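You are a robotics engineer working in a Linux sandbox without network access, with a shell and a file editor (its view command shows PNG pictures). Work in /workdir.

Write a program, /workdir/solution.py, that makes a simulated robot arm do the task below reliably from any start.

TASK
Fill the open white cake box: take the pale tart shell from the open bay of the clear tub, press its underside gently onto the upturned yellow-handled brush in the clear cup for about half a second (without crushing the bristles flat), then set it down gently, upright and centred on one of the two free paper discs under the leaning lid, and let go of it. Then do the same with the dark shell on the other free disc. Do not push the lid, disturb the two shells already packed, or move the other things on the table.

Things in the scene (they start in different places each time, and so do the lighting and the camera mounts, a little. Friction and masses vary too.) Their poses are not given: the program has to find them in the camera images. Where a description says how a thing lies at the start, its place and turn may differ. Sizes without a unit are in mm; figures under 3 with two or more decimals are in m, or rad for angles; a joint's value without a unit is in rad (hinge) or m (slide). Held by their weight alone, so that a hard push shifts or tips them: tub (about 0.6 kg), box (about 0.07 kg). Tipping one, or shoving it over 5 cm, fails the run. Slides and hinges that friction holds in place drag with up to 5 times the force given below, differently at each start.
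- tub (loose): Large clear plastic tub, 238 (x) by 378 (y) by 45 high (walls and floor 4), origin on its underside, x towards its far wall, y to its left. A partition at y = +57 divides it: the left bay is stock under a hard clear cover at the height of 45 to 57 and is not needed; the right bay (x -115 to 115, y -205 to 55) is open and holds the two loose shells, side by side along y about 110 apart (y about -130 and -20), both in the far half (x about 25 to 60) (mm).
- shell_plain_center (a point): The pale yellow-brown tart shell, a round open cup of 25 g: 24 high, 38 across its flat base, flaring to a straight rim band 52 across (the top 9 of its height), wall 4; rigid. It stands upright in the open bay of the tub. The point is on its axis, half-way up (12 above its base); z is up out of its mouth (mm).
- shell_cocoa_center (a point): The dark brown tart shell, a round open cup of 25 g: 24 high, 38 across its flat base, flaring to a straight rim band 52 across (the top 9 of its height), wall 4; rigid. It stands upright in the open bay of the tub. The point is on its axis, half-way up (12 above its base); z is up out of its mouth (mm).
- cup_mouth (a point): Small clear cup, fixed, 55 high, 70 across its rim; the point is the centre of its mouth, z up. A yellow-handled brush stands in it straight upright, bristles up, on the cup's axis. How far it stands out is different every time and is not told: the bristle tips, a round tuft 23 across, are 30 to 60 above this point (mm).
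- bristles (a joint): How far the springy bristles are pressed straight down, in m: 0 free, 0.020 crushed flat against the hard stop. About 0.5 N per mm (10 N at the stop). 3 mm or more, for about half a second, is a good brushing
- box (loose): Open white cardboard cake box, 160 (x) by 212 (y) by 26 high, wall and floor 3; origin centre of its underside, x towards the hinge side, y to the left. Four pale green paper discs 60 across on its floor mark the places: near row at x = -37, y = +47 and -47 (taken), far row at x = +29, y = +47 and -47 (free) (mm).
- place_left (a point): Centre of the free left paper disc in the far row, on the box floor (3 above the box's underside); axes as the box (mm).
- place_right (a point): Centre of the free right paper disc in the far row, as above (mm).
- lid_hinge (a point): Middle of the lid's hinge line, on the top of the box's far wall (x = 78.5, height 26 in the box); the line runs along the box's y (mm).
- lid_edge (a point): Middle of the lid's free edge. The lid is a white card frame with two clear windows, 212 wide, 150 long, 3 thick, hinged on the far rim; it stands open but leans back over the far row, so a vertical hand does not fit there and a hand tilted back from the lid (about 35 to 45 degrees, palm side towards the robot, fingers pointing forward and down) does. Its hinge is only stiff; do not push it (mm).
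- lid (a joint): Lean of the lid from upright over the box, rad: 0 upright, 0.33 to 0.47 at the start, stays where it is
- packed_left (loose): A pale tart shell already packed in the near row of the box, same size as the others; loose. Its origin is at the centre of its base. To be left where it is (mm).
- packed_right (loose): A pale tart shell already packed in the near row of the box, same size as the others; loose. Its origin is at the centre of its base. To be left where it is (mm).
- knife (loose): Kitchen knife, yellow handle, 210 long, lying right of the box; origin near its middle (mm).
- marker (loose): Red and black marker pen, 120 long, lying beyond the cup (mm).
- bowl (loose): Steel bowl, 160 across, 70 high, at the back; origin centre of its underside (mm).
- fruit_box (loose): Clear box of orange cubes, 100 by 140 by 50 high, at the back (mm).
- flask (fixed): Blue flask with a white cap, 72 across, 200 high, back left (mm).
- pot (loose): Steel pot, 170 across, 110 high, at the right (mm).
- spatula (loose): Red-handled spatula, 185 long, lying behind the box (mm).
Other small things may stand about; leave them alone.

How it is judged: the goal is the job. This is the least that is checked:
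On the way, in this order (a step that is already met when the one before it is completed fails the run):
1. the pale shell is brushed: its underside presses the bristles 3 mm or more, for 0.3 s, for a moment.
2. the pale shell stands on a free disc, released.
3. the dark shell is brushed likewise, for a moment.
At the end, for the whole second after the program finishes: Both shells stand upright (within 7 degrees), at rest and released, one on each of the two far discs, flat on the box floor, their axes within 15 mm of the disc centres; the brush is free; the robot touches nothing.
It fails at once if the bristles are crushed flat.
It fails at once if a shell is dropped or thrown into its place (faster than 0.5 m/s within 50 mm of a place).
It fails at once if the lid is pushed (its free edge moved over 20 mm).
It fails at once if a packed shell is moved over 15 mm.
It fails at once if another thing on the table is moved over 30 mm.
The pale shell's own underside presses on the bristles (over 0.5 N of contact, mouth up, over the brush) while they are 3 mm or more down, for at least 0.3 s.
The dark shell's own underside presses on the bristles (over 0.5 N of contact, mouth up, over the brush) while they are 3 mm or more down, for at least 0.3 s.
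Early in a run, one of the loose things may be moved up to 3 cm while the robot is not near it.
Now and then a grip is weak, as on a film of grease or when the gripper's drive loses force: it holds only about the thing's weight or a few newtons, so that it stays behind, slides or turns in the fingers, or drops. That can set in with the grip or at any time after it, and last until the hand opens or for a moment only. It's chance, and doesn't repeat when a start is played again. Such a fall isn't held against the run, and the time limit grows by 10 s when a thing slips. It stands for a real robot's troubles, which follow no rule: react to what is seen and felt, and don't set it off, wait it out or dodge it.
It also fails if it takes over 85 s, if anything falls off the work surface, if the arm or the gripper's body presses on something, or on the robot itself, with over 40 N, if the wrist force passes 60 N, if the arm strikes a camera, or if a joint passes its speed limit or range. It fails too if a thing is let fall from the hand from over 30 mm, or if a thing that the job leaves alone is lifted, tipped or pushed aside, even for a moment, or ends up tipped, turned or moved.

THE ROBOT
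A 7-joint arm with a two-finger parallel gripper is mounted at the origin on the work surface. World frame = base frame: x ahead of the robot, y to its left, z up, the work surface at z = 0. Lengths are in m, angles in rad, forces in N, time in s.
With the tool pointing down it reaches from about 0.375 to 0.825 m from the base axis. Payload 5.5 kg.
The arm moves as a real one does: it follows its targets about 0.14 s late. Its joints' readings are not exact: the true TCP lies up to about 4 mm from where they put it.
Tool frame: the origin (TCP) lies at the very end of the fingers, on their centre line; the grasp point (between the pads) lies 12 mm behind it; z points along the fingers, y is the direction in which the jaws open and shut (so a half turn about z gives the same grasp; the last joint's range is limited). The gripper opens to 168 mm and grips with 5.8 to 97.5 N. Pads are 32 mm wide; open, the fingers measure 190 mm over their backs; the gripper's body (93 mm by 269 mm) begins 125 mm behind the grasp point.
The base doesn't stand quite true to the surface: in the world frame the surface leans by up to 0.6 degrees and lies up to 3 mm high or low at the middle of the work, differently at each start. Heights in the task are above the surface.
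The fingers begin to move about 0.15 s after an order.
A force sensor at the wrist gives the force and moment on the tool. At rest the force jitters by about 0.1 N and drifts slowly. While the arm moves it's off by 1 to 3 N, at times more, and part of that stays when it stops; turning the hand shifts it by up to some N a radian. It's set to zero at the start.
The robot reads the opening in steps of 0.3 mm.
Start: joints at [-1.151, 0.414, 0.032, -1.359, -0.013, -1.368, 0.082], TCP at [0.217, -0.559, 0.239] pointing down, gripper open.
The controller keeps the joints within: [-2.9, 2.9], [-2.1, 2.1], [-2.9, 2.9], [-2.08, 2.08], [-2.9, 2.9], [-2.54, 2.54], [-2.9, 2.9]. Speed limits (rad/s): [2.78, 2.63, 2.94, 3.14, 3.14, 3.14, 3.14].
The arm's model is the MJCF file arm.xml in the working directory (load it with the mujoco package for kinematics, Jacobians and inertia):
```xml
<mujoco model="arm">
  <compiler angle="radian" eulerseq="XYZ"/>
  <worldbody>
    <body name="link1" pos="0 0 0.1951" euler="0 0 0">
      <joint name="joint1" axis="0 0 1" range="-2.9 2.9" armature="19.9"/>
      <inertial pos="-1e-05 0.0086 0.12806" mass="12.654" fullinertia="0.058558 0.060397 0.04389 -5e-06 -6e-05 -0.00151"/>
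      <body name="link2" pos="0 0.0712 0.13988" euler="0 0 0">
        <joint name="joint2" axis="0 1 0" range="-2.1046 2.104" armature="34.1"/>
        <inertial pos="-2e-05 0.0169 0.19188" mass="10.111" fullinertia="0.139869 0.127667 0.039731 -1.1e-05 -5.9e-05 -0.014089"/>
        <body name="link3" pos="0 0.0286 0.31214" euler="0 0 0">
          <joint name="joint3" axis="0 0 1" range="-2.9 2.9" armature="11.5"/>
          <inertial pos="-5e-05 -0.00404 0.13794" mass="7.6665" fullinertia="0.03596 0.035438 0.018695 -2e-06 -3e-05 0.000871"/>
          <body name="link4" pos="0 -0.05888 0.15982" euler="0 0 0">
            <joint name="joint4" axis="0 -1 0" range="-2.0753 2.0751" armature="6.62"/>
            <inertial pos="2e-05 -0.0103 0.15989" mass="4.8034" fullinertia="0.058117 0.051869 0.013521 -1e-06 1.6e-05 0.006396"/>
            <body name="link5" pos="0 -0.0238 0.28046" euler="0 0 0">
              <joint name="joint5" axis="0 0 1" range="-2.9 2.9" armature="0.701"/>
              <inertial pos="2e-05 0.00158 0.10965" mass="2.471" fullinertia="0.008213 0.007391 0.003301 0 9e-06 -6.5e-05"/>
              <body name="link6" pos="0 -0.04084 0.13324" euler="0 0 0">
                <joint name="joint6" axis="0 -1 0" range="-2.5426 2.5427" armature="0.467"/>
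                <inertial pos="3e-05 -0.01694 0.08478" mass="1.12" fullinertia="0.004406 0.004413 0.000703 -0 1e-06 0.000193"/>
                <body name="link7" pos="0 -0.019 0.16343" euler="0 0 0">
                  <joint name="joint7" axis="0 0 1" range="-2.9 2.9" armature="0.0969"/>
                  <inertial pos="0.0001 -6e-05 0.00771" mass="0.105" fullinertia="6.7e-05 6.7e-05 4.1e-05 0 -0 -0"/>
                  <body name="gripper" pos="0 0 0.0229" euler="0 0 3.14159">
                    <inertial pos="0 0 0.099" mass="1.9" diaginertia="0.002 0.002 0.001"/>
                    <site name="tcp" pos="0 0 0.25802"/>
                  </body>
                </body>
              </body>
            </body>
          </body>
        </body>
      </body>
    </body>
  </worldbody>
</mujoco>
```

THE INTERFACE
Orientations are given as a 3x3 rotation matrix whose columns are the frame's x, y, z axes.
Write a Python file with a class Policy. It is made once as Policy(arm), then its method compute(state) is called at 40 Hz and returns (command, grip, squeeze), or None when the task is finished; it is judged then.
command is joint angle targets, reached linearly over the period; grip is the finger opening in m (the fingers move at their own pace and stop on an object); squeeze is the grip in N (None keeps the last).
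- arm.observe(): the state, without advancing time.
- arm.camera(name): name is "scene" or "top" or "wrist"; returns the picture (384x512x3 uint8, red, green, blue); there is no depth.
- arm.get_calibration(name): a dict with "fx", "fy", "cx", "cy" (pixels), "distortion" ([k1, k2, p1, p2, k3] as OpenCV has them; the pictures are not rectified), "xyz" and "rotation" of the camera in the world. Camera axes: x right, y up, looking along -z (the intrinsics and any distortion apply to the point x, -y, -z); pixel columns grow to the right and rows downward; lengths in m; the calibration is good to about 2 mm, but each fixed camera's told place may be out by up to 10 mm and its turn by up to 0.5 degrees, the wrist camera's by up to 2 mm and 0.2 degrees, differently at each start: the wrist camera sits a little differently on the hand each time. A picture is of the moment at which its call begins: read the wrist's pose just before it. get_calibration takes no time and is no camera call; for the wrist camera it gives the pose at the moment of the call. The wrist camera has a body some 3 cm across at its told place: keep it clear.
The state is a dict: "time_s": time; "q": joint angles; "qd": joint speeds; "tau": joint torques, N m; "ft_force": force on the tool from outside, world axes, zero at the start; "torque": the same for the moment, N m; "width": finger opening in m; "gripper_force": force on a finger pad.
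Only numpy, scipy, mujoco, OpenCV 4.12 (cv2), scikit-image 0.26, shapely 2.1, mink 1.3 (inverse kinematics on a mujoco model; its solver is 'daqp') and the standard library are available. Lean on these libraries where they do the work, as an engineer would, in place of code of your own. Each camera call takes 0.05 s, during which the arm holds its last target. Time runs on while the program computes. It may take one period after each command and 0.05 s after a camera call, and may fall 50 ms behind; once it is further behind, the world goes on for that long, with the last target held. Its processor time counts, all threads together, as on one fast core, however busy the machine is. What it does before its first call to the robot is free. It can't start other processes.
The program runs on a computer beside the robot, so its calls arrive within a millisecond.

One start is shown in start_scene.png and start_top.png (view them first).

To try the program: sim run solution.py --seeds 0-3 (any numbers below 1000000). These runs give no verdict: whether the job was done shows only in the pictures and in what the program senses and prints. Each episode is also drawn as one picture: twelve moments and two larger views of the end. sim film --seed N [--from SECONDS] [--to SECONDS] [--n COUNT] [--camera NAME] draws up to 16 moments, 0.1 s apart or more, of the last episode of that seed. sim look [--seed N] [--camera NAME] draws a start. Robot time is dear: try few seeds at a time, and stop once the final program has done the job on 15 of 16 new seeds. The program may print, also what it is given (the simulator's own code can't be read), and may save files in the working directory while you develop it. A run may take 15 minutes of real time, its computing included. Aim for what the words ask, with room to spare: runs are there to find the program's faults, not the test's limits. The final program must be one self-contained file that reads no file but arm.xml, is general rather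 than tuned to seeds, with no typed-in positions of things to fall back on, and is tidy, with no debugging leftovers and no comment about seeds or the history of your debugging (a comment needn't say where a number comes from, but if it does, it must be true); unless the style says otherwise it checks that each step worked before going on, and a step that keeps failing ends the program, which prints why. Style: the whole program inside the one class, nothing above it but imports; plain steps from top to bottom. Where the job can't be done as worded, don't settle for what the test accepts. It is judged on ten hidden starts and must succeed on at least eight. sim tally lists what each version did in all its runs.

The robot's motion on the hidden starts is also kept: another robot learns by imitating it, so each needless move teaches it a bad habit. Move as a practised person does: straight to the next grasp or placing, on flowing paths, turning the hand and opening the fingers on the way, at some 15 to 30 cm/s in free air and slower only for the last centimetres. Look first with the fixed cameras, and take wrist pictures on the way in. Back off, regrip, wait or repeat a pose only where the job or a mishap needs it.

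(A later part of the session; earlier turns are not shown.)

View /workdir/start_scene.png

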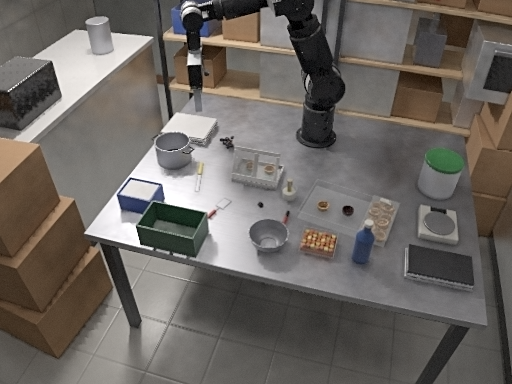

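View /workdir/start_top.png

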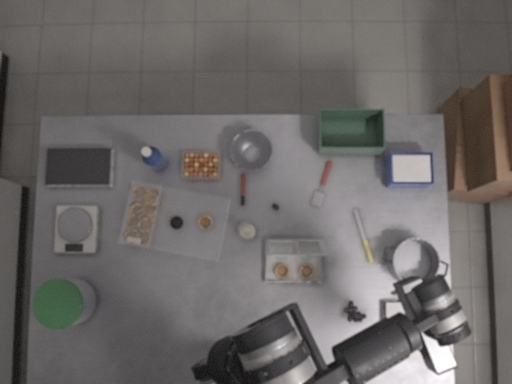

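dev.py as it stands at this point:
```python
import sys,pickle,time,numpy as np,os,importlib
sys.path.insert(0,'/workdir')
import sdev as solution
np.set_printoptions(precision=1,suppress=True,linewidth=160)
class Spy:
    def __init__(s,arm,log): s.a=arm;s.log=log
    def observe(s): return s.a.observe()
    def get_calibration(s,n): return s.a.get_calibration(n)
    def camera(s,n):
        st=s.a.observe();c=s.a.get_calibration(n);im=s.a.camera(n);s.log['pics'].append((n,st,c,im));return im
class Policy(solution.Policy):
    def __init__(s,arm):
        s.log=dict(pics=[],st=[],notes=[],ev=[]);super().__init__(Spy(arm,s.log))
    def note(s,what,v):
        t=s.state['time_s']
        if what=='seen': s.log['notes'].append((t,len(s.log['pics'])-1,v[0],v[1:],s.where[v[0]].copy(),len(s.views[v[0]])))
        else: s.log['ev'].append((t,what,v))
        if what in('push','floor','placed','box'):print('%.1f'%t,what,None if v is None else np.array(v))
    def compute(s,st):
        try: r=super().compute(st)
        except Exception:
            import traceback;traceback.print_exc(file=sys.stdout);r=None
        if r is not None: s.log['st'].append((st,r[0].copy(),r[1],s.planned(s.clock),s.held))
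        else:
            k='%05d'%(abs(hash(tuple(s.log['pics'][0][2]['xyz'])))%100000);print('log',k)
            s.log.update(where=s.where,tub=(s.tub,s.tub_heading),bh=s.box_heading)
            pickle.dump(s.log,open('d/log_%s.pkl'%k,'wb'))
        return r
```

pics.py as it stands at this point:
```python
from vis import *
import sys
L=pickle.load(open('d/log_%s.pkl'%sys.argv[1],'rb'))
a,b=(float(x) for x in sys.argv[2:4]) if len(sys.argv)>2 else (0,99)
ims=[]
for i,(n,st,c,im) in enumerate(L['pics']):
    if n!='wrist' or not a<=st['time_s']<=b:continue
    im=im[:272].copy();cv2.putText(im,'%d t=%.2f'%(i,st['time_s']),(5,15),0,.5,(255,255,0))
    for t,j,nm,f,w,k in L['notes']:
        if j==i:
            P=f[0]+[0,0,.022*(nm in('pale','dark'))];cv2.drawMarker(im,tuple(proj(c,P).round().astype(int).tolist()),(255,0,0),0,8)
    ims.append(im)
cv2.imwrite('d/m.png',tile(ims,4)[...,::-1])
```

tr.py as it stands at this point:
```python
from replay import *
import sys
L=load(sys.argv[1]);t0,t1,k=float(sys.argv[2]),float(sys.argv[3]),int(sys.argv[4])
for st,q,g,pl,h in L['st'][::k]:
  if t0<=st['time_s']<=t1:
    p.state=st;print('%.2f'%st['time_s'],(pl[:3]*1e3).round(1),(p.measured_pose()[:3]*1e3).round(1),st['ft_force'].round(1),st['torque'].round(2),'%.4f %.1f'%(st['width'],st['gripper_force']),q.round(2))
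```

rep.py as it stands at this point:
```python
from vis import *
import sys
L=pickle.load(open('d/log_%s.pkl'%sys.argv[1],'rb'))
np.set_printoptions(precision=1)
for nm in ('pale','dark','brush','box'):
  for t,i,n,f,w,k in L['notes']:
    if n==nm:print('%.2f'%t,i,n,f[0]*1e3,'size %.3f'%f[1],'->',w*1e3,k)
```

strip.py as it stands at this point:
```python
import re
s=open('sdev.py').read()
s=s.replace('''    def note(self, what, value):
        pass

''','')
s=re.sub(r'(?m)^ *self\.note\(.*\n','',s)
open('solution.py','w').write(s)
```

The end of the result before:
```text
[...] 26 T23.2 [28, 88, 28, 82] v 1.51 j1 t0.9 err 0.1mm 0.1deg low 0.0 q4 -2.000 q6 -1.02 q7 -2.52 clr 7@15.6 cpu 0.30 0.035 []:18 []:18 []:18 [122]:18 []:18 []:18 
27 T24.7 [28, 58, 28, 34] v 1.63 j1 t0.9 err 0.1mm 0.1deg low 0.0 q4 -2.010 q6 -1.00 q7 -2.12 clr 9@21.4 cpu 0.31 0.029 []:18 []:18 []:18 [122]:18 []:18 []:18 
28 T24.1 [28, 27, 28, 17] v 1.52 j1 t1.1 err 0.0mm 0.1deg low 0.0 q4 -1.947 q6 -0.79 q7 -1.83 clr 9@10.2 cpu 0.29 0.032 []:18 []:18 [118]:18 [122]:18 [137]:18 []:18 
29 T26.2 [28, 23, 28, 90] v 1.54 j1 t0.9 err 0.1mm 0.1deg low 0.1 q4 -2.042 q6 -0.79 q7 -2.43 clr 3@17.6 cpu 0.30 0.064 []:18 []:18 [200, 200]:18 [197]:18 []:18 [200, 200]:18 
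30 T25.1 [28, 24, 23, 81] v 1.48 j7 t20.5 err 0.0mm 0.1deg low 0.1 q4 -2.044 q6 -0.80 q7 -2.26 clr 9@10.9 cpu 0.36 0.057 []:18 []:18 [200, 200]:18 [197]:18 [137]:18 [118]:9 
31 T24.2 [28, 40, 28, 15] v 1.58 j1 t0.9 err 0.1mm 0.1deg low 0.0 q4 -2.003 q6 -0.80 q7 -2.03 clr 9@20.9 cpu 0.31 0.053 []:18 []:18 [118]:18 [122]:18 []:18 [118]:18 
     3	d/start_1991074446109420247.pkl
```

```bash
cd /workdir && python - <<'E'
import glob,os
F=sorted(glob.glob('d/start_*'));O=sorted(F,key=os.path.getmtime)
for i in(16,6,12,0,14,4,29,24):print(i,200+O.index(F[i]),F[i][-9:-4])
E
```

```text
16 229 75048
6 202 20247
12 219 44570
0 215 87646
14 209 75553
4 221 50186
29 230 00574
24 210 78099
```

```bash
cd /workdir && for s in 229 202 219 221; do sim run dev.py --seeds $s | grep -v -e "^    The " -e "^1 run"; done
```

```text
seed 229: ran (25.9 s, 0.12 s of it while the program computed)
  peaks (forces smoothed over 0.04 s; joint_speed as a share of its limit): {'wrist_N': 8.09, 'joint_speed': 0.51}
  printed:
    5.0 box [-0.4  0.7 -0.1  0. ]
    8.5 push [ 4.1 85.2 98.1]
    12.2 floor [ 2.6 -0.9]
    13.3 placed [ 0.4 -0.7 -0.7]
    19.1 push [ 3.9 86.2 92.8]
    23.1 floor [2.6 2.4]
    24.2 placed [ 1.1 -1.   0.4]
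    Both shells brushed and packed in 24.6 s.
    log 75048
seed 229 drawn, picture: /workdir/pics/film_106_229.png
seed 202: ran (26.12 s, 0.28 s of it while the program computed)
  peaks (forces smoothed over 0.04 s; joint_speed as a share of its limit): {'wrist_N': 9.09, 'joint_speed': 0.62}
  printed:
    5.0 box [1.  0.6 0.6 0.2]
    8.6 push [  3.7  93.2 102.2]
    13.0 floor [-3.6 -1.5]
    14.1 placed [-0.5 -0.5  0.3]
    19.7 push [ 3.7 93.8 99.1]
    23.4 floor [-3.1 -3.4]
    24.4 placed [ 1.6 -0.5 -0.1]
    Both shells brushed and packed in 24.8 s.
    log 97024
seed 202 drawn, picture: /workdir/pics/film_107_202.png
seed 219: ran (26.37 s, 0.1 s of it while the program computed)
  peaks (forces smoothed over 0.04 s; joint_speed as a share of its limit): {'wrist_N': 8.02, 'joint_speed': 0.69}
  printed:
    4.5 box [0.5 1.2 0.7 0.8]
    7.7 push [  3.7 100.8 106.5]
    11.8 floor [-1.7 -0.1]
    12.9 placed [ 0.1 -0.4 -0.1]
    20.3 push [  3.8  99.5 106.9]
    23.6 floor [-2.1 -1.5]
    24.7 placed [ 0.4  0.  -0.1]
    Both shells brushed and packed in 25.1 s.
    log 44570
seed 219 drawn, picture: /workdir/pics/film_108_219.png
seed 221: ran (26.49 s, 0.17 s of it while the program computed)
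  peaks (forces smoothed over 0.04 s; joint_speed as a share of its limit): {'wrist_N': 6.76, 'joint_speed': 0.58}
  printed:
    4.9 box [-1.2  1.7  0.6  1.1]
    8.1 push [ 3.7 92.  99.6]
    12.7 floor [-2.7 -0.5]
    13.7 placed [-0.6 -0.5  0.3]
    20.4 push [ 4.1 93.1 97.5]
    23.7 floor [-1.1 -2.4]
    24.8 placed [ 1.9  0.1 -0.2]
    Both shells brushed and packed in 25.2 s.
    log 50186
seed 221 drawn, picture: /workdir/pics/film_109_221.png
```

```bash
cd /workdir && python pics.py 75048 20.3 25; python tr.py 75048 20.5 24.6 4 | cut -c1-95; python rep.py 75048 | grep box; ls d/start_* | grep -n 97024
```

View /workdir/pics/film_106_229.png

View /workdir/d/m.png

```text
20.52 [471.6 -81.  200. ] [524.5 -73.9 202.2] [1.2 0.7 0.2] [ 0.07  0.73 -0.01] 0.0513 14.0 [ 0
20.68 [445.8 -83.7 200. ] [485.8 -78.  202.1] [1.1 0.9 0.4] [ 0.07  0.66 -0.02] 0.0513 14.0 [ 0
20.77 [421.  -86.3 199.2] [460.6 -80.5 202. ] [1.5 1.2 0.6] [ 0.14  0.72 -0.01] 0.0513 14.0 [ 1
20.93 [402.4 -89.7 184.3] [423.3 -84.7 201.3] [-0.9  0.8  1.7] [ 0.16  0.91 -0.02] 0.0513 14.0 
21.02 [405.4 -91.4 162.5] [408.6 -86.8 195.5] [-1.1  0.5  3. ] [ 0.09  0.87 -0.04] 0.0513 14.0 
21.12 [412.4 -93.1 137.6] [406.2 -88.8 180.8] [-1.1  0.2  2. ] [ 0.11  0.86 -0.03] 0.0513 14.0 
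21.27 [422.4 -95.3 103.1] [414.9 -88.9 143.8] [ 1.5  0.2 -1. ] [0.15 0.73 0.  ] 0.0513 14.0 [ 0
21.38 [427.8 -96.6  84.9] [421.2 -87.8 120.7] [ 0.7  0.5 -0.6] [0.2  0.75 0.01] 0.0513 14.0 [ 0
21.48 [432.5 -97.7  69.3] [428.  -89.8 100.8] [ 0.9  1.  -0.4] [ 0.17  0.69 -0.01] 0.0513 14.0 
21.62 [439.3 -99.2  46.8] [435.4 -95.7  75. ] [ 1.4  0.1 -0.2] [ 0.1   0.7  -0.03] 0.0517 5.9 [
21.73 [ 442.8 -100.    35. ] [440.4 -96.   60.6] [ 2.1  0.5 -0.2] [0.16 0.66 0.  ] 0.0517 6.0 [
21.82 [ 445.2 -100.6   27.2] [444.9 -96.3  47.1] [1.4 0.6 0.3] [ 0.16  0.68 -0.01] 0.0517 6.0 [
21.93 [ 446.9 -101.    21.5] [447.7 -97.7  36.4] [ 1.8  0.5 -0.2] [ 0.14  0.65 -0.01] 0.0517 6.
22.02 [ 448.6 -101.4   15.8] [448.8 -99.   28. ] [1.1 1.  0.4] [ 0.15  0.69 -0.01] 0.0517 6.0 [
22.12 [ 449.9 -101.7   11. ] [449.8 -99.8  21.2] [ 0.9  0.4 -0.2] [ 0.14  0.66 -0.02] 0.0517 6.
22.23 [ 450.6 -101.8    8.1] [ 450.9 -100.5   15.1] [1.5 0.7 0. ] [ 0.15  0.67 -0.01] 0.0517 6.
22.32 [ 450.7 -101.8    6.9] [ 451.3 -101.2   10.4] [ 1.3  0.5 -0.2] [ 0.16  0.67 -0.01] 0.0517
22.43 [ 450.7 -101.8    6.2] [ 451.4 -101.8    8. ] [1.3 0.5 0. ] [ 0.15  0.67 -0.01] 0.0517 6.
22.52 [ 450.7 -101.8    5.7] [ 451.6 -102.3    7.1] [1.4 0.3 0.1] [ 0.15  0.67 -0.01] 0.0517 6.
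22.62 [ 450.7 -101.8    5.2] [ 451.8 -102.4    6.6] [1.2 0.3 0.2] [ 0.16  0.66 -0.01] 0.0517 6.
22.73 [ 450.7 -101.8    4.7] [ 451.9 -102.5    6. ] [1.3 0.6 0. ] [ 0.16  0.66 -0.01] 0.0517 6.
22.82 [ 450.7 -101.8    4.2] [ 451.9 -102.7    5.4] [1.2 0.7 0.1] [ 0.16  0.65 -0.  ] 0.0517 6.
22.93 [ 450.7 -101.8    3.7] [ 451.8 -103.     4.8] [1.3 0.6 0.2] [ 0.16  0.65 -0.01] 0.0517 6.
23.02 [ 450.7 -101.8    3.2] [ 451.8 -103.2    4.3] [ 1.3  0.8 -0.1] [ 0.19  0.67 -0.01] 0.0507
23.12 [ 450.7 -101.8    4.6] [ 451.8 -103.1    3.8] [0.7 0.2 3.8] [-0.    0.43 -0.06] 0.0507 6.
23.23 [ 450.7 -101.8    4.6] [ 451.7 -102.9    3.6] [1.2 0.2 3.2] [-0.04  0.35 -0.06] 0.0507 6.
23.32 [ 450.7 -101.8    4.6] [ 451.7 -102.9    3.6] [1.2 0.7 0.2] [ 0.17  0.66 -0.01] 0.0523 0.
23.43 [ 450.7 -101.8    4.7] [ 451.4 -103.     3.6] [1.2 0.7 0.4] [ 0.16  0.64 -0.02] 0.0644 0.
23.52 [ 450.3 -101.7    6.5] [ 451.1 -102.8    3.6] [1.4 0.7 0.6] [ 0.17  0.63 -0.01] 0.0667 0.
23.62 [ 449.  -101.4   11.8] [ 450.5 -102.3    4. ] [1.1 0.2 0.1] [ 0.15  0.63 -0.01] 0.0670 0.
23.73 [ 447.  -101.    19.9] [ 449.3 -101.5    6.9] [ 1.7  0.9 -0.7] [ 0.17  0.64 -0.01] 0.0670
23.88 [ 443.  -100.1   35. ] [ 447.5 -101.4   19.5] [1.5 0.4 0.5] [ 0.14  0.59 -0.01] 0.0670 0.
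23.98 [439.2 -99.2  48.2] [ 445.1 -100.8   29.4] [ 1.6  0.5 -0.1] [ 0.14  0.64 -0.01] 0.0670 0.
24.07 [434.6 -98.2  63.2] [441.7 -99.5  41.2] [ 1.7  0.5 -0.1] [ 0.16  0.65 -0.01] 0.0670 0.0 [
24.23 [427.7 -96.6  85.9] [435.7 -97.8  63.3] [1.7 0.4 0.4] [0.17 0.58 0.01] 0.0670 0.0 [ 0.82 
24.32 [424.1 -95.8  97.8] [430.7 -97.4  78. ] [1.1 0.2 0.7] [ 0.12  0.68 -0.02] 0.0670 0.0 [ 0.
24.43 [422.3 -95.3 103.7] [426.7 -96.   92.2] [1.  0.3 0.8] [ 0.13  0.67 -0.02] 0.0670 0.0 [ 0.
24.52 [422.1 -95.3 104.6] [424.2 -93.7 101.8] [0.9 1.3 1.8] [ 0.15  0.66 -0.  ] 0.0670 0.0 [ 0.
1.98 5 box [ 433.9 -196.     3. ] size 0.949 -> [ 444.  -149.1   -2.9] 1
2.30 6 box [ 432.7 -195.3   -2.9] size 0.986 -> [ 443.3 -149.4   -2.4] 2
2.62 7 box [ 448.8 -102.9   -2.4] size 0.987 -> [ 439.  -148.9    0.4] 1
10.82 25 box [ 447.9 -105.8    0.4] size 0.987 -> [ 437.7 -151.3   -0.9] 2
13.47 28 box [ 447.2 -105.2    2.5] size 0.992 -> [ 436.8 -151.1    2.5] 3
13.80 29 box [ 447.5 -103.6    2.5] size 0.965 -> [ 437.1 -149.9    2.4] 4
14.45 31 box [ 449.6 -103.7    2.4] size 0.987 -> [ 438.9 -149.6    2.4] 5
20:d/start_5652145369434897024.pkl
```

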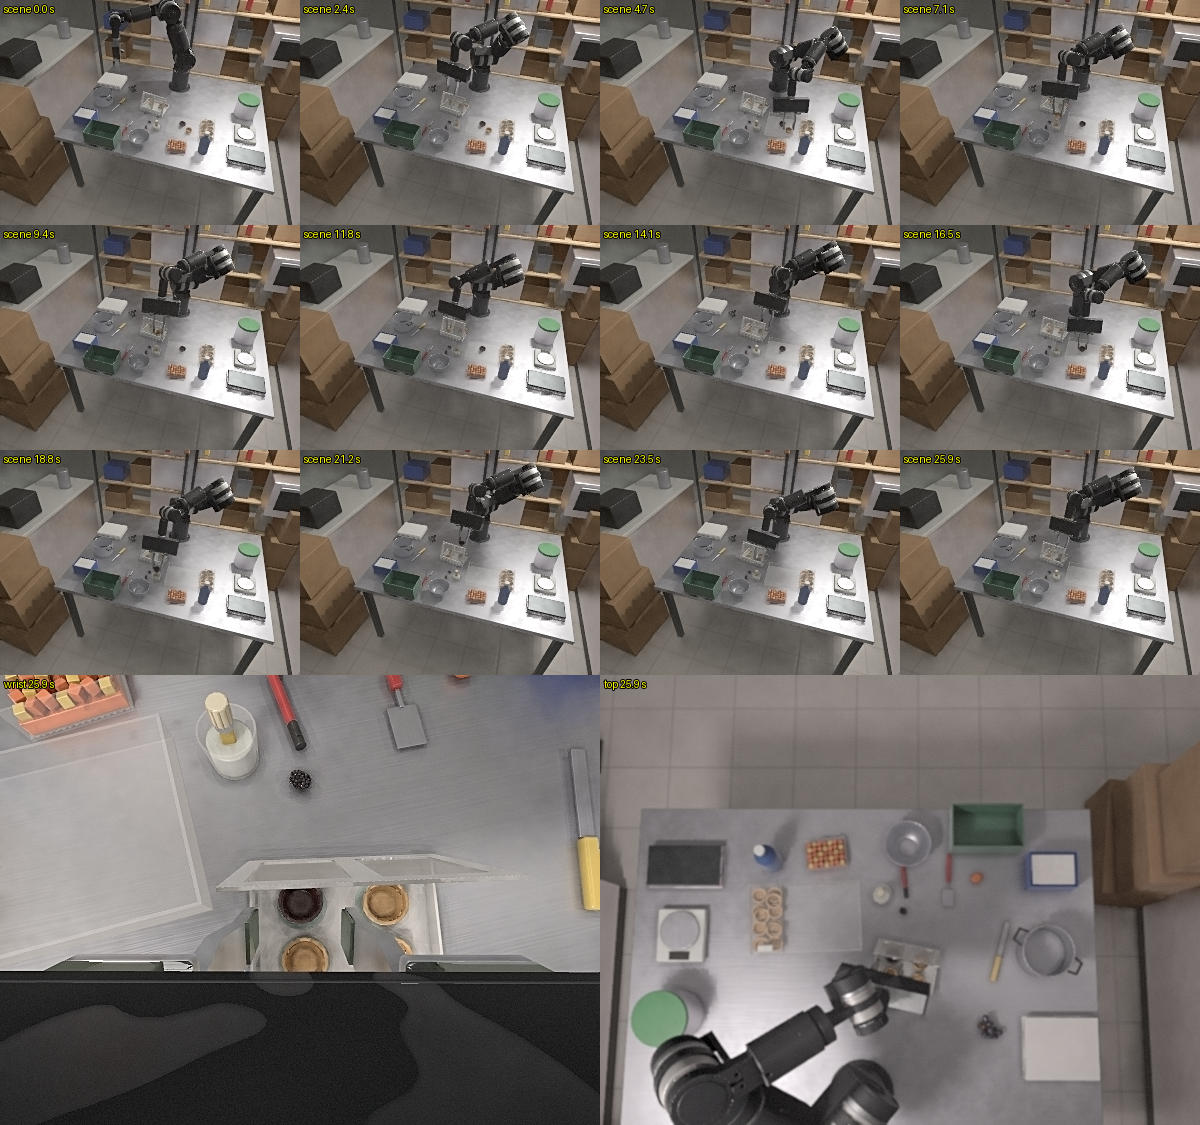

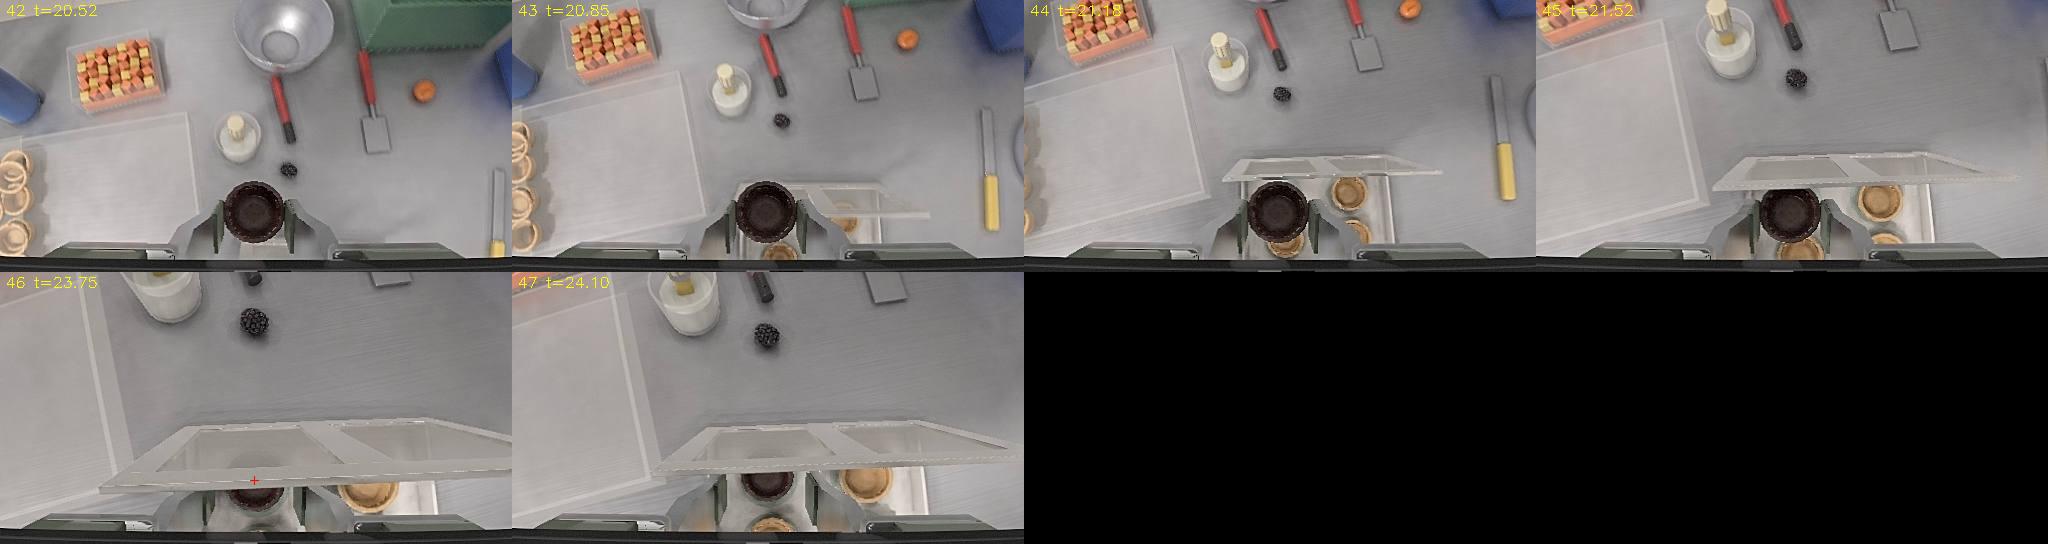

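```bash
cd /workdir && cat > id.py <<'E'
class Policy:
    def __init__(s,arm):s.a=arm
    def compute(s,st):print('%05d'%(abs(hash(tuple(s.a.get_calibration('top')['xyz'])))%100000))
E
sim run id.py --seeds 200-205 | grep -E "ran|^    "
```

```text
seed 200: ran (1.3 s)
    40231
seed 201: ran (1.3 s)
    79250
seed 202: ran (1.3 s)
    97024
seed 203: ran (1.3 s)
    20247
seed 204: ran (1.3 s)
    39435
seed 205: ran (1.3 s)
    88368
```

```bash
cd /workdir && sim run dev.py --seeds 203 | grep -v -e "^    The "; python rep.py 20247 | grep brush; python pics.py 20247 1 11
```

View /workdir/d/m.png

```text
seed 203: ran (26.55 s, 0.12 s of it while the program computed)
  peaks (forces smoothed over 0.04 s; joint_speed as a share of its limit): {'wrist_N': 9.78, 'joint_speed': 0.51}
  printed:
    5.0 box [-0.4 -0.3  0.  -0.2]
    8.6 push [ 4.  87.6 93.9]
    12.5 floor [ 0.7 -0.6]
    13.6 placed [ 1.6 -0.   0.1]
    19.8 push [ 3.7 88.  94. ]
    23.8 floor [-0.2  0.7]
    24.9 placed [ 0.3 -0.   0.2]
    Both shells brushed and packed in 25.2 s.
    log 20247
seed 203 drawn, picture: /workdir/pics/film_116_203.png
1 run
1.85 5 brush [ 643.1 -143.7  100. ] size 0.988 -> [ 643.4 -143.4   99.4] 1
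2.17 6 brush [ 644.3 -142.9   99.4] size 0.985 -> [ 645.3 -142.1   96.4] 2
2.50 7 brush [ 646.1 -141.7   96.4] size 0.994 -> [ 646.5 -141.6   94.6] 3
2.85 8 brush [ 646.7 -141.1   94.6] size 1.030 -> [ 646.8 -141.3   94. ] 4
3.20 9 brush [ 647.3 -141.7   94. ] size 1.009 -> [ 647.  -141.3   94.8] 5
3.52 10 brush [ 647.4 -140.8   94.8] size 0.999 -> [ 647.5 -141.4   93.9] 6
14.10 30 brush [ 644.6 -142.6   93.9] size 1.057 -> [ 645.1 -142.3   93.7] 7
14.43 31 brush [ 645.4 -142.3   93.7] size 1.021 -> [ 645.6 -142.2   93.7] 8
17.85 39 brush [ 646.9 -145.4   93.7] size 0.987 -> [ 646.8 -144.3   94.1] 9
18.18 40 brush [ 646.6 -144.8   94.1] size 1.008 -> [ 646.6 -144.    94. ] 10
```

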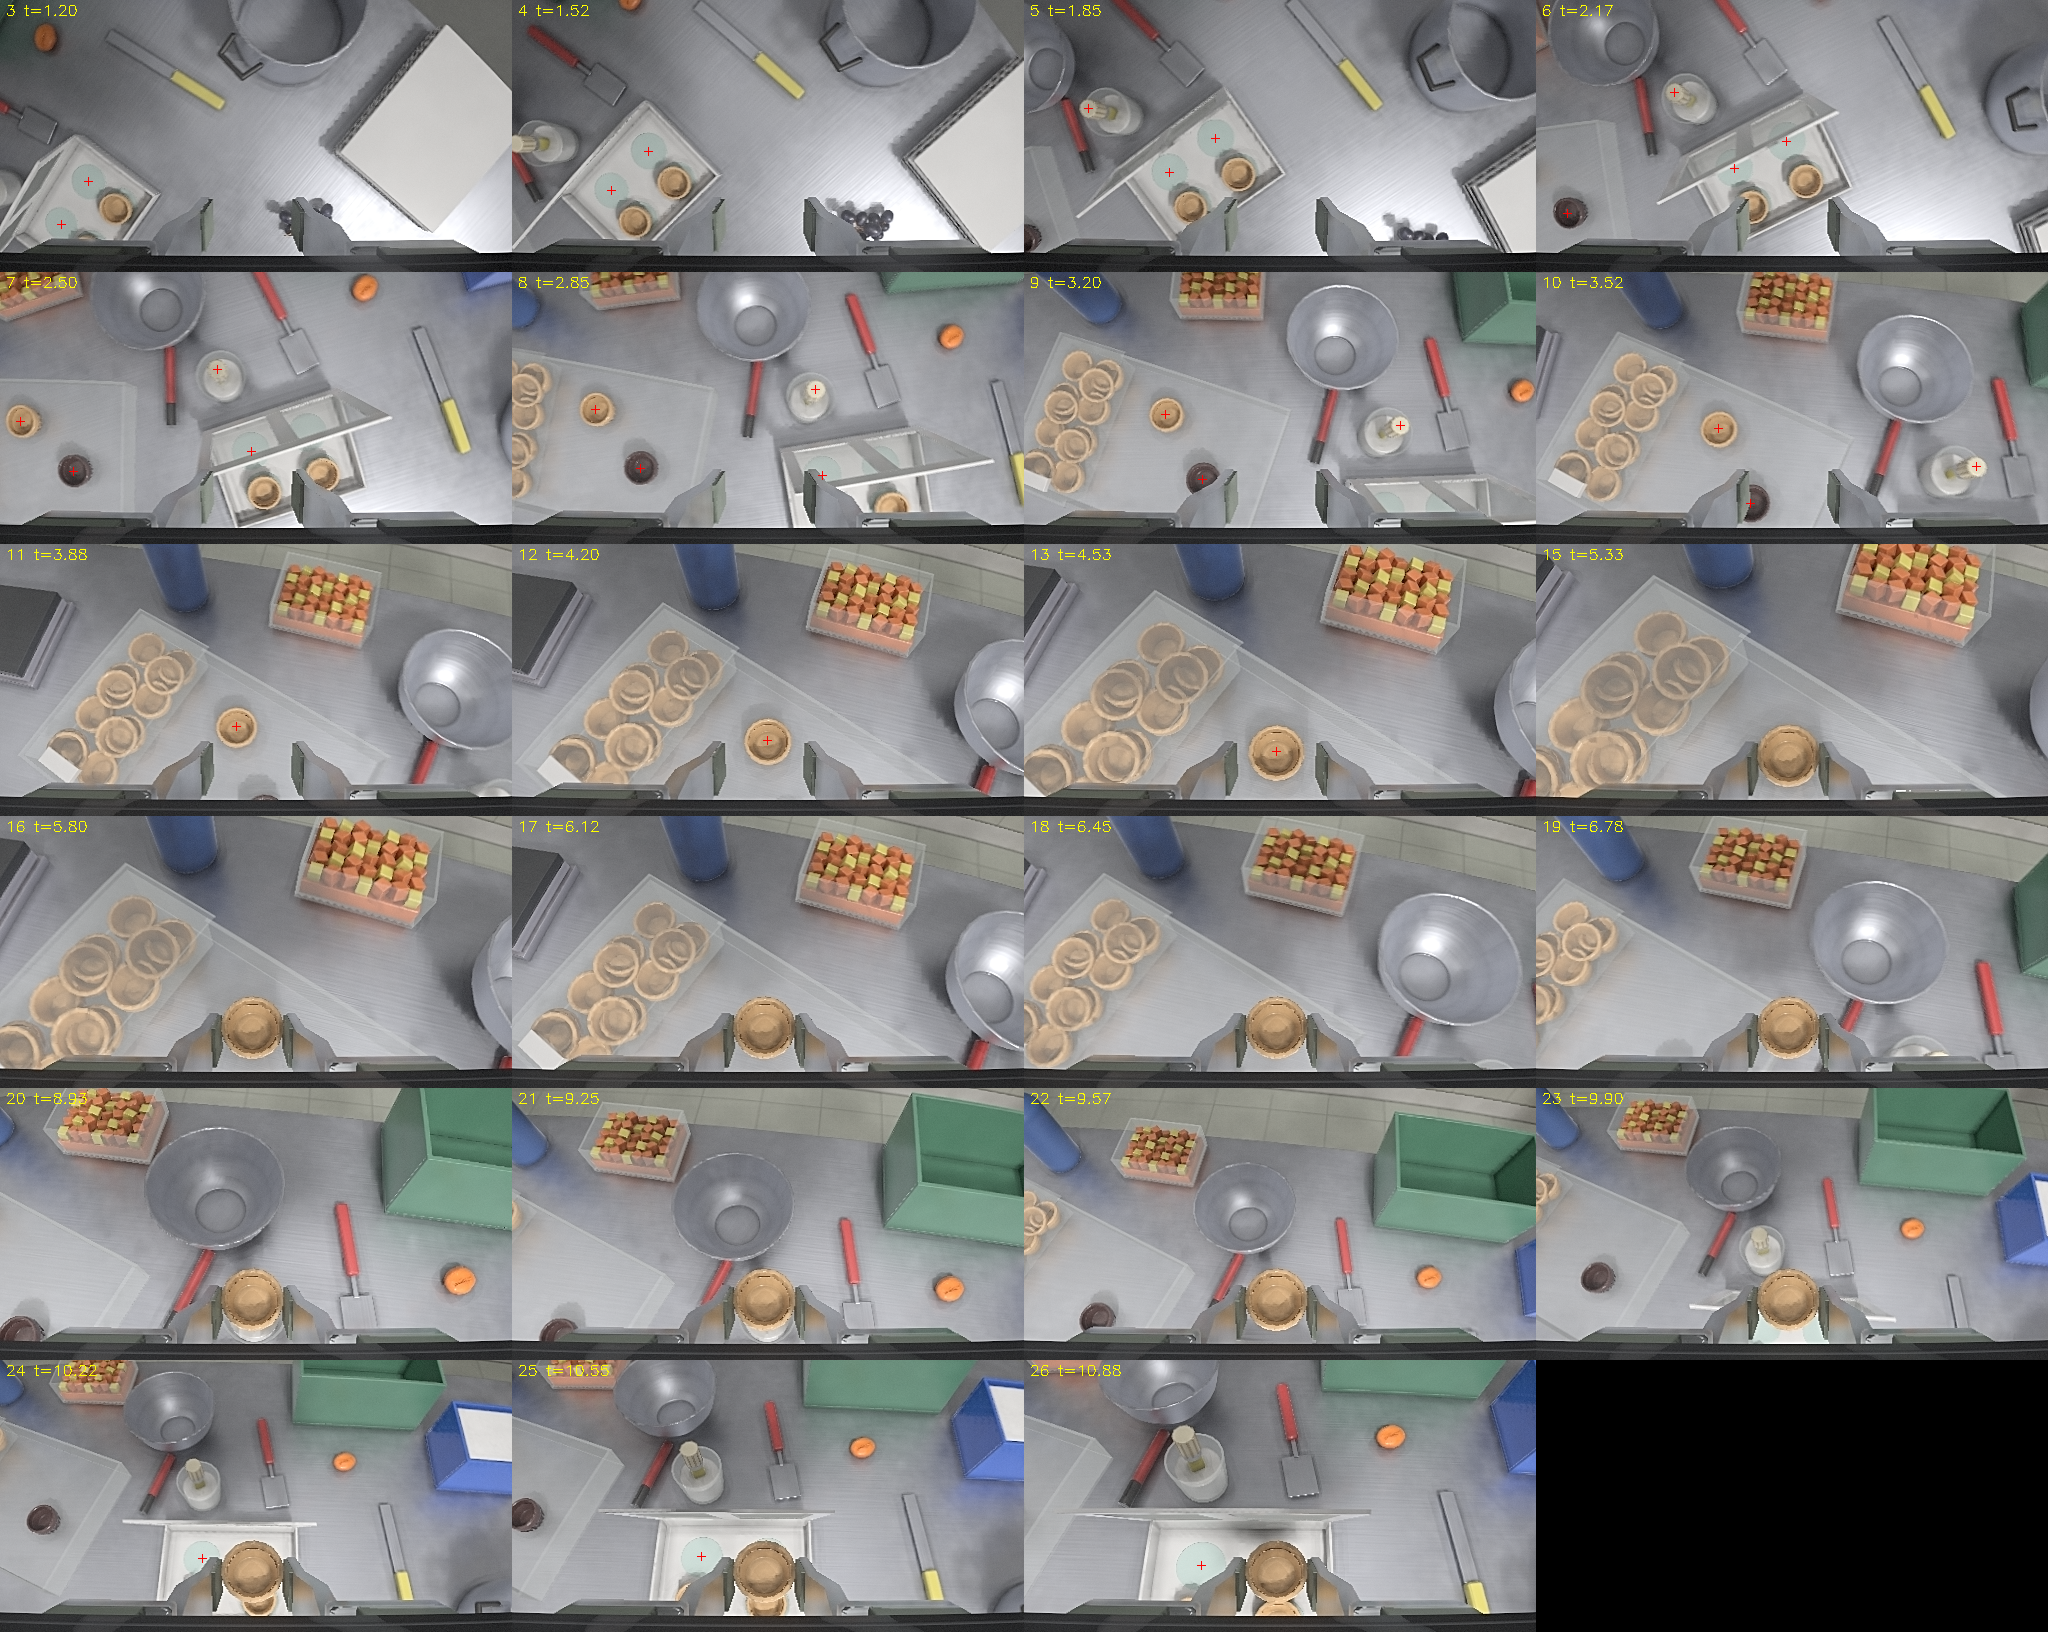

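```bash
cd /workdir && python strip.py && md5sum solution.py && sim run solution.py --seeds 300-303 | grep -v drawn && sim run solution.py --seeds 304-307 | grep -v drawn
```

```text
4881369737ad978bee92b809ad730a16  solution.py
seed 300: ran (27.06 s, 0.18 s of it while the program computed)
  peaks (forces smoothed over 0.04 s; joint_speed as a share of its limit): {'wrist_N': 7.62, 'joint_speed': 0.51}
  printed:
    The pale shell has pressed the bristles with 3.6 N.
    The pale shell stands 0 mm from the centre of its disc.
    The dark shell has pressed the bristles with 3.9 N.
    The dark shell stands 1 mm from the centre of its disc.
    Both shells brushed and packed in 25.8 s.
seed 301: ran (28.27 s, 0.2 s of it while the program computed)
  peaks (forces smoothed over 0.04 s; joint_speed as a share of its limit): {'wrist_N': 10.66, 'joint_speed': 0.69}
  printed:
    The pale shell has pressed the bristles with 3.8 N.
    The pale shell stands 0 mm from the centre of its disc.
    The dark shell has pressed the bristles with 4.0 N.
    The dark shell stands 0 mm from the centre of its disc.
    Both shells brushed and packed in 27.0 s.
seed 302: ran (26.56 s, 0.16 s of it while the program computed)
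  peaks (forces smoothed over 0.04 s; joint_speed as a share of its limit): {'wrist_N': 8.38, 'joint_speed': 0.65}
  printed:
    The pale shell has pressed the bristles with 3.5 N.
    The pale shell stands 0 mm from the centre of its disc.
    The dark shell has pressed the bristles with 4.0 N.
    The dark shell stands 0 mm from the centre of its disc.
    Both shells brushed and packed in 25.3 s.
seed 303: ran (26.06 s, 0.16 s of it while the program computed)
  peaks (forces smoothed over 0.04 s; joint_speed as a share of its limit): {'wrist_N': 11.03, 'joint_speed': 0.58}
  printed:
    The pale shell has pressed the bristles with 3.7 N.
    The pale shell stands 0 mm from the centre of its disc.
    The dark shell has pressed the bristles with 3.9 N.
    The dark shell stands 2 mm from the centre of its disc.
    Both shells brushed and packed in 24.8 s.
4 run
seed 304: ran (27.18 s, 0.18 s of it while the program computed)
  peaks (forces smoothed over 0.04 s; joint_speed as a share of its limit): {'wrist_N': 10.87, 'joint_speed': 0.54}
  printed:
    The pale shell has pressed the bristles with 3.8 N.
    The pale shell stands 1 mm from the centre of its disc.
    The dark shell has pressed the bristles with 3.6 N.
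    The dark shell stands 3 mm from the centre of its disc.
    Both shells brushed and packed in 25.9 s.
seed 305: ran (26.37 s, 0.17 s of it while the program computed)
  peaks (forces smoothed over 0.04 s; joint_speed as a share of its limit): {'wrist_N': 8.12, 'joint_speed': 0.65}
  printed:
    The pale shell has pressed the bristles with 3.5 N.
    The pale shell stands 0 mm from the centre of its disc.
    The dark shell has pressed the bristles with 3.7 N.
    The dark shell stands 2 mm from the centre of its disc.
    Both shells brushed and packed in 25.1 s.
seed 306: ran (26.57 s, 0.15 s of it while the program computed)
  peaks (forces smoothed over 0.04 s; joint_speed as a share of its limit): {'wrist_N': 8.39, 'joint_speed': 0.64}
  printed:
    The pale shell has pressed the bristles with 3.7 N.
    The pale shell stands 1 mm from the centre of its disc.
    The dark shell has pressed the bristles with 3.7 N.
    The dark shell stands 2 mm from the centre of its disc.
    Both shells brushed and packed in 25.3 s.
seed 307: ran (27.95 s, 0.15 s of it while the program computed)
  peaks (forces smoothed over 0.04 s; joint_speed as a share of its limit): {'wrist_N': 6.58, 'joint_speed': 0.58}
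  printed:
    The pale shell has pressed the bristles with 4.1 N.
    The pale shell stands 2 mm from the centre of its disc.
    The dark shell has pressed the bristles with 3.8 N.
    The dark shell stands 0 mm from the centre of its disc.
    Both shells brushed and packed in 26.6 s.
4 run
```

```bash
cd /workdir && sim run solution.py --seeds 308-311 | grep -v drawn && sim run solution.py --seeds 312-315 | grep -v drawn; sim tally | tail -9; python - <<'E'
import cv2,glob,numpy as np,os
ims=[]
for s in range(300,316):
    f=max(glob.glob('pics/film_*_%d.png'%s),key=os.path.getmtime);im=cv2.imread(f)[675:985,:600].copy();cv2.putText(im,str(s),(5,40),0,.8,(0,255,255),2);ims.append(im[:,50:550])
cv2.imwrite('d/m.png',np.vstack([np.hstack(ims[i:i+4]) for i in range(0,16,4)]))
E
```

View /workdir/d/m.png

```text
seed 308: ran (25.93 s, 0.13 s of it while the program computed)
  peaks (forces smoothed over 0.04 s; joint_speed as a share of its limit): {'wrist_N': 8.59, 'joint_speed': 0.57}
  printed:
    The pale shell has pressed the bristles with 3.7 N.
    The pale shell stands 1 mm from the centre of its disc.
    The dark shell has pressed the bristles with 3.7 N.
    The dark shell stands 2 mm from the centre of its disc.
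    Both shells brushed and packed in 24.6 s.
seed 309: ran (26.96 s, 0.16 s of it while the program computed)
  peaks (forces smoothed over 0.04 s; joint_speed as a share of its limit): {'wrist_N': 7.43, 'joint_speed': 0.5}
  printed:
    The pale shell has pressed the bristles with 3.9 N.
    The pale shell stands 0 mm from the centre of its disc.
    The dark shell has pressed the bristles with 3.6 N.
    The dark shell stands 0 mm from the centre of its disc.
    Both shells brushed and packed in 25.7 s.
seed 310: ran (28.28 s, 0.18 s of it while the program computed)
  peaks (forces smoothed over 0.04 s; joint_speed as a share of its limit): {'wrist_N': 6.05, 'joint_speed': 0.54}
  printed:
    The pale shell has pressed the bristles with 3.8 N.
    The pale shell stands 0 mm from the centre of its disc.
    The dark shell has pressed the bristles with 4.0 N.
    The dark shell stands 0 mm from the centre of its disc.
    Both shells brushed and packed in 27.0 s.
seed 311: ran (27.45 s, 0.17 s of it while the program computed)
  peaks (forces smoothed over 0.04 s; joint_speed as a share of its limit): {'wrist_N': 7.16, 'joint_speed': 0.56}
  printed:
    The pale shell has pressed the bristles with 3.7 N.
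    The pale shell stands 1 mm from the centre of its disc.
    The dark shell has pressed the bristles with 4.0 N.
    The dark shell stands 0 mm from the centre of its disc.
    Both shells brushed and packed in 26.1 s.
4 run
seed 312: ran (27.07 s, 0.15 s of it while the program computed)
  peaks (forces smoothed over 0.04 s; joint_speed as a share of its limit): {'wrist_N': 7.52, 'joint_speed': 0.66}
  printed:
    The pale shell has pressed the bristles with 3.8 N.
    The pale shell stands 0 mm from the centre of its disc.
    The dark shell has pressed the bristles with 3.6 N.
    The dark shell stands 0 mm from the centre of its disc.
    Both shells brushed and packed in 25.8 s.
seed 313: ran (28.67 s, 0.17 s of it while the program computed)
  peaks (forces smoothed over 0.04 s; joint_speed as a share of its limit): {'wrist_N': 9.29, 'joint_speed': 0.79}
  printed:
    The pale shell has pressed the bristles with 3.9 N.
    The pale shell stands 0 mm from the centre of its disc.
    The dark shell has pressed the bristles with 3.7 N.
    The dark shell stands 0 mm from the centre of its disc.
    Both shells brushed and packed in 27.4 s.
seed 314: ran (28.5 s, 0.17 s of it while the program computed)
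  peaks (forces smoothed over 0.04 s; joint_speed as a share of its limit): {'wrist_N': 7.67, 'joint_speed': 0.56}
  printed:
    The pale shell has pressed the bristles with 3.6 N.
    The pale shell stands 0 mm from the centre of its disc.
    The dark shell has pressed the bristles with 3.9 N.
    The dark shell stands 1 mm from the centre of its disc.
    Both shells brushed and packed in 27.2 s.
seed 315: ran (27.62 s, 0.19 s of it while the program computed)
  peaks (forces smoothed over 0.04 s; joint_speed as a share of its limit): {'wrist_N': 6.65, 'joint_speed': 0.58}
  printed:
    The pale shell has pressed the bristles with 3.3 N.
    The pale shell stands 2 mm from the centre of its disc.
    The dark shell has pressed the bristles with 3.8 N.
    The dark shell stands 1 mm from the centre of its disc.
    Both shells brushed and packed in 26.3 s.
4 run
version 6, cal.py: 4 runs, on seeds 0-3; peak wrist force 8 N, highest fall 1 mm, largest shift of a thing to be left alone 9 mm
version 7, dev.py: 10 runs, on seeds 4-12; peak wrist force 63 N, highest fall 0 mm, largest shift of a thing to be left alone 2 mm
version 8, drop.py: 8 runs, on seeds 13-20; peak wrist force 10 N, highest fall 105 mm, largest shift of a thing to be left alone 8 mm
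version 9, drop.py: 5 runs, on seeds 21-25; peak wrist force 11 N, highest fall 85 mm, largest shift of a thing to be left alone 11 mm
version 10, solution.py: 4 runs, on seeds 100-103; peak wrist force 13 N, highest fall 0 mm, largest shift of a thing to be left alone 0 mm
version 11, short.py: 2 runs, on seeds 100-101; peak wrist force 3 N, highest fall 0 mm, largest shift of a thing to be left alone 0 mm
version 12, dev.py: 11 runs, on seeds 100-101,104-107,202-203,219,221,229; peak wrist force 10 N, highest fall 0 mm, largest shift of a thing to be left alone 1 mm
version 13, id.py: 6 runs, on seeds 200-205; peak wrist force 0 N, highest fall 0 mm, largest shift of a thing to be left alone 0 mm
version 14, solution.py as it stands: 16 runs, on seeds 300-315; peak wrist force 11 N, highest fall 0 mm, largest shift of a thing to be left alone 0 mm
```

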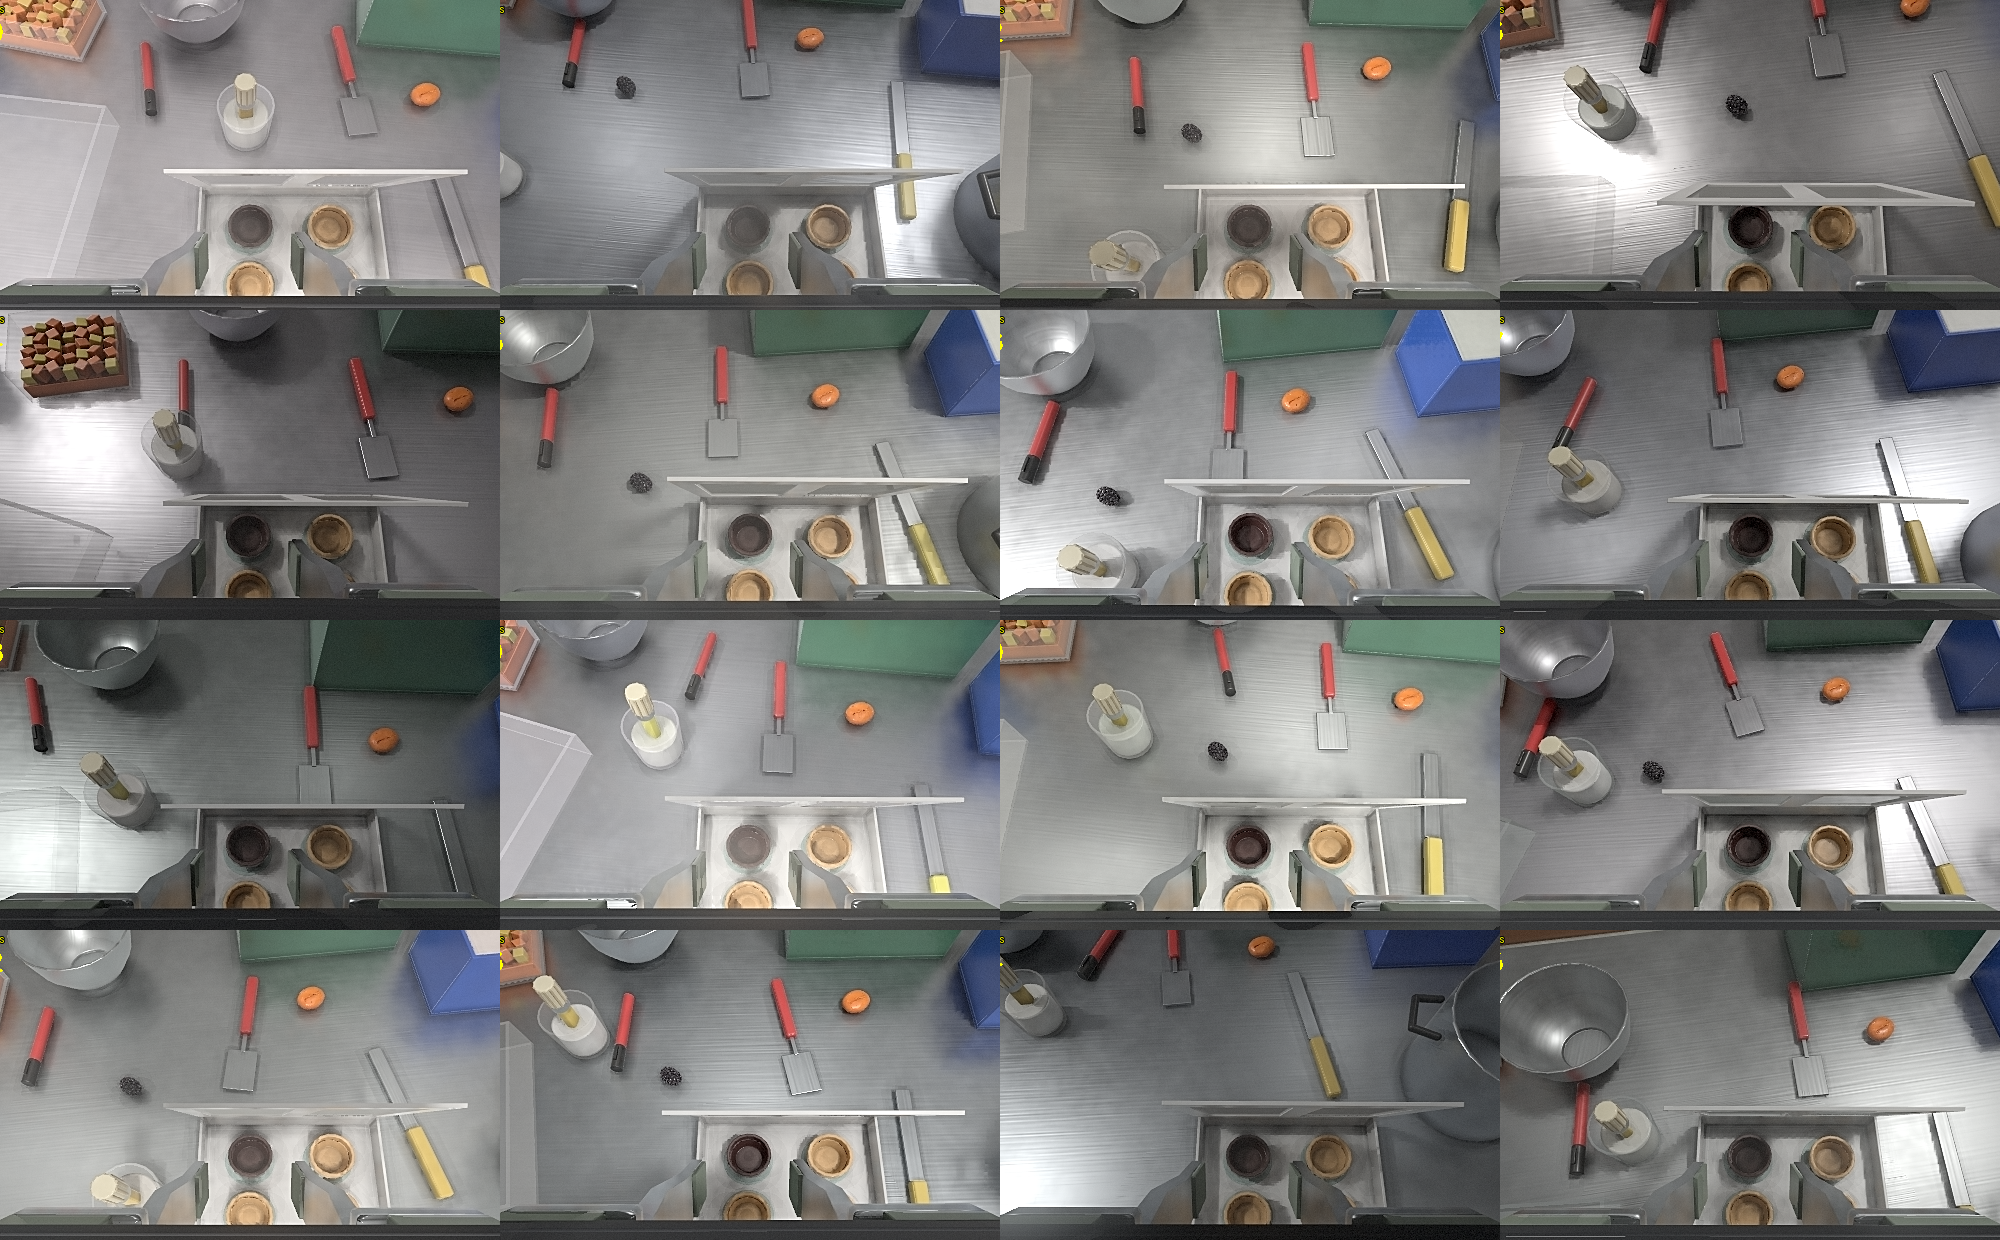

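```bash
cd /workdir && md5sum solution.py; grep -nEi "note|seed|debug|pickle|open\(" solution.py; sed -n 1,12p solution.py; wc -l solution.py
```

```text
4881369737ad978bee92b809ad730a16  solution.py
import itertools
from collections import deque

import cv2
import mink
import mujoco
import numpy as np
from skimage.feature import peak_local_max


class Policy:
    """Brushes the pale and then the dark tart shell and sets them in the cake box.
971 solution.py
```

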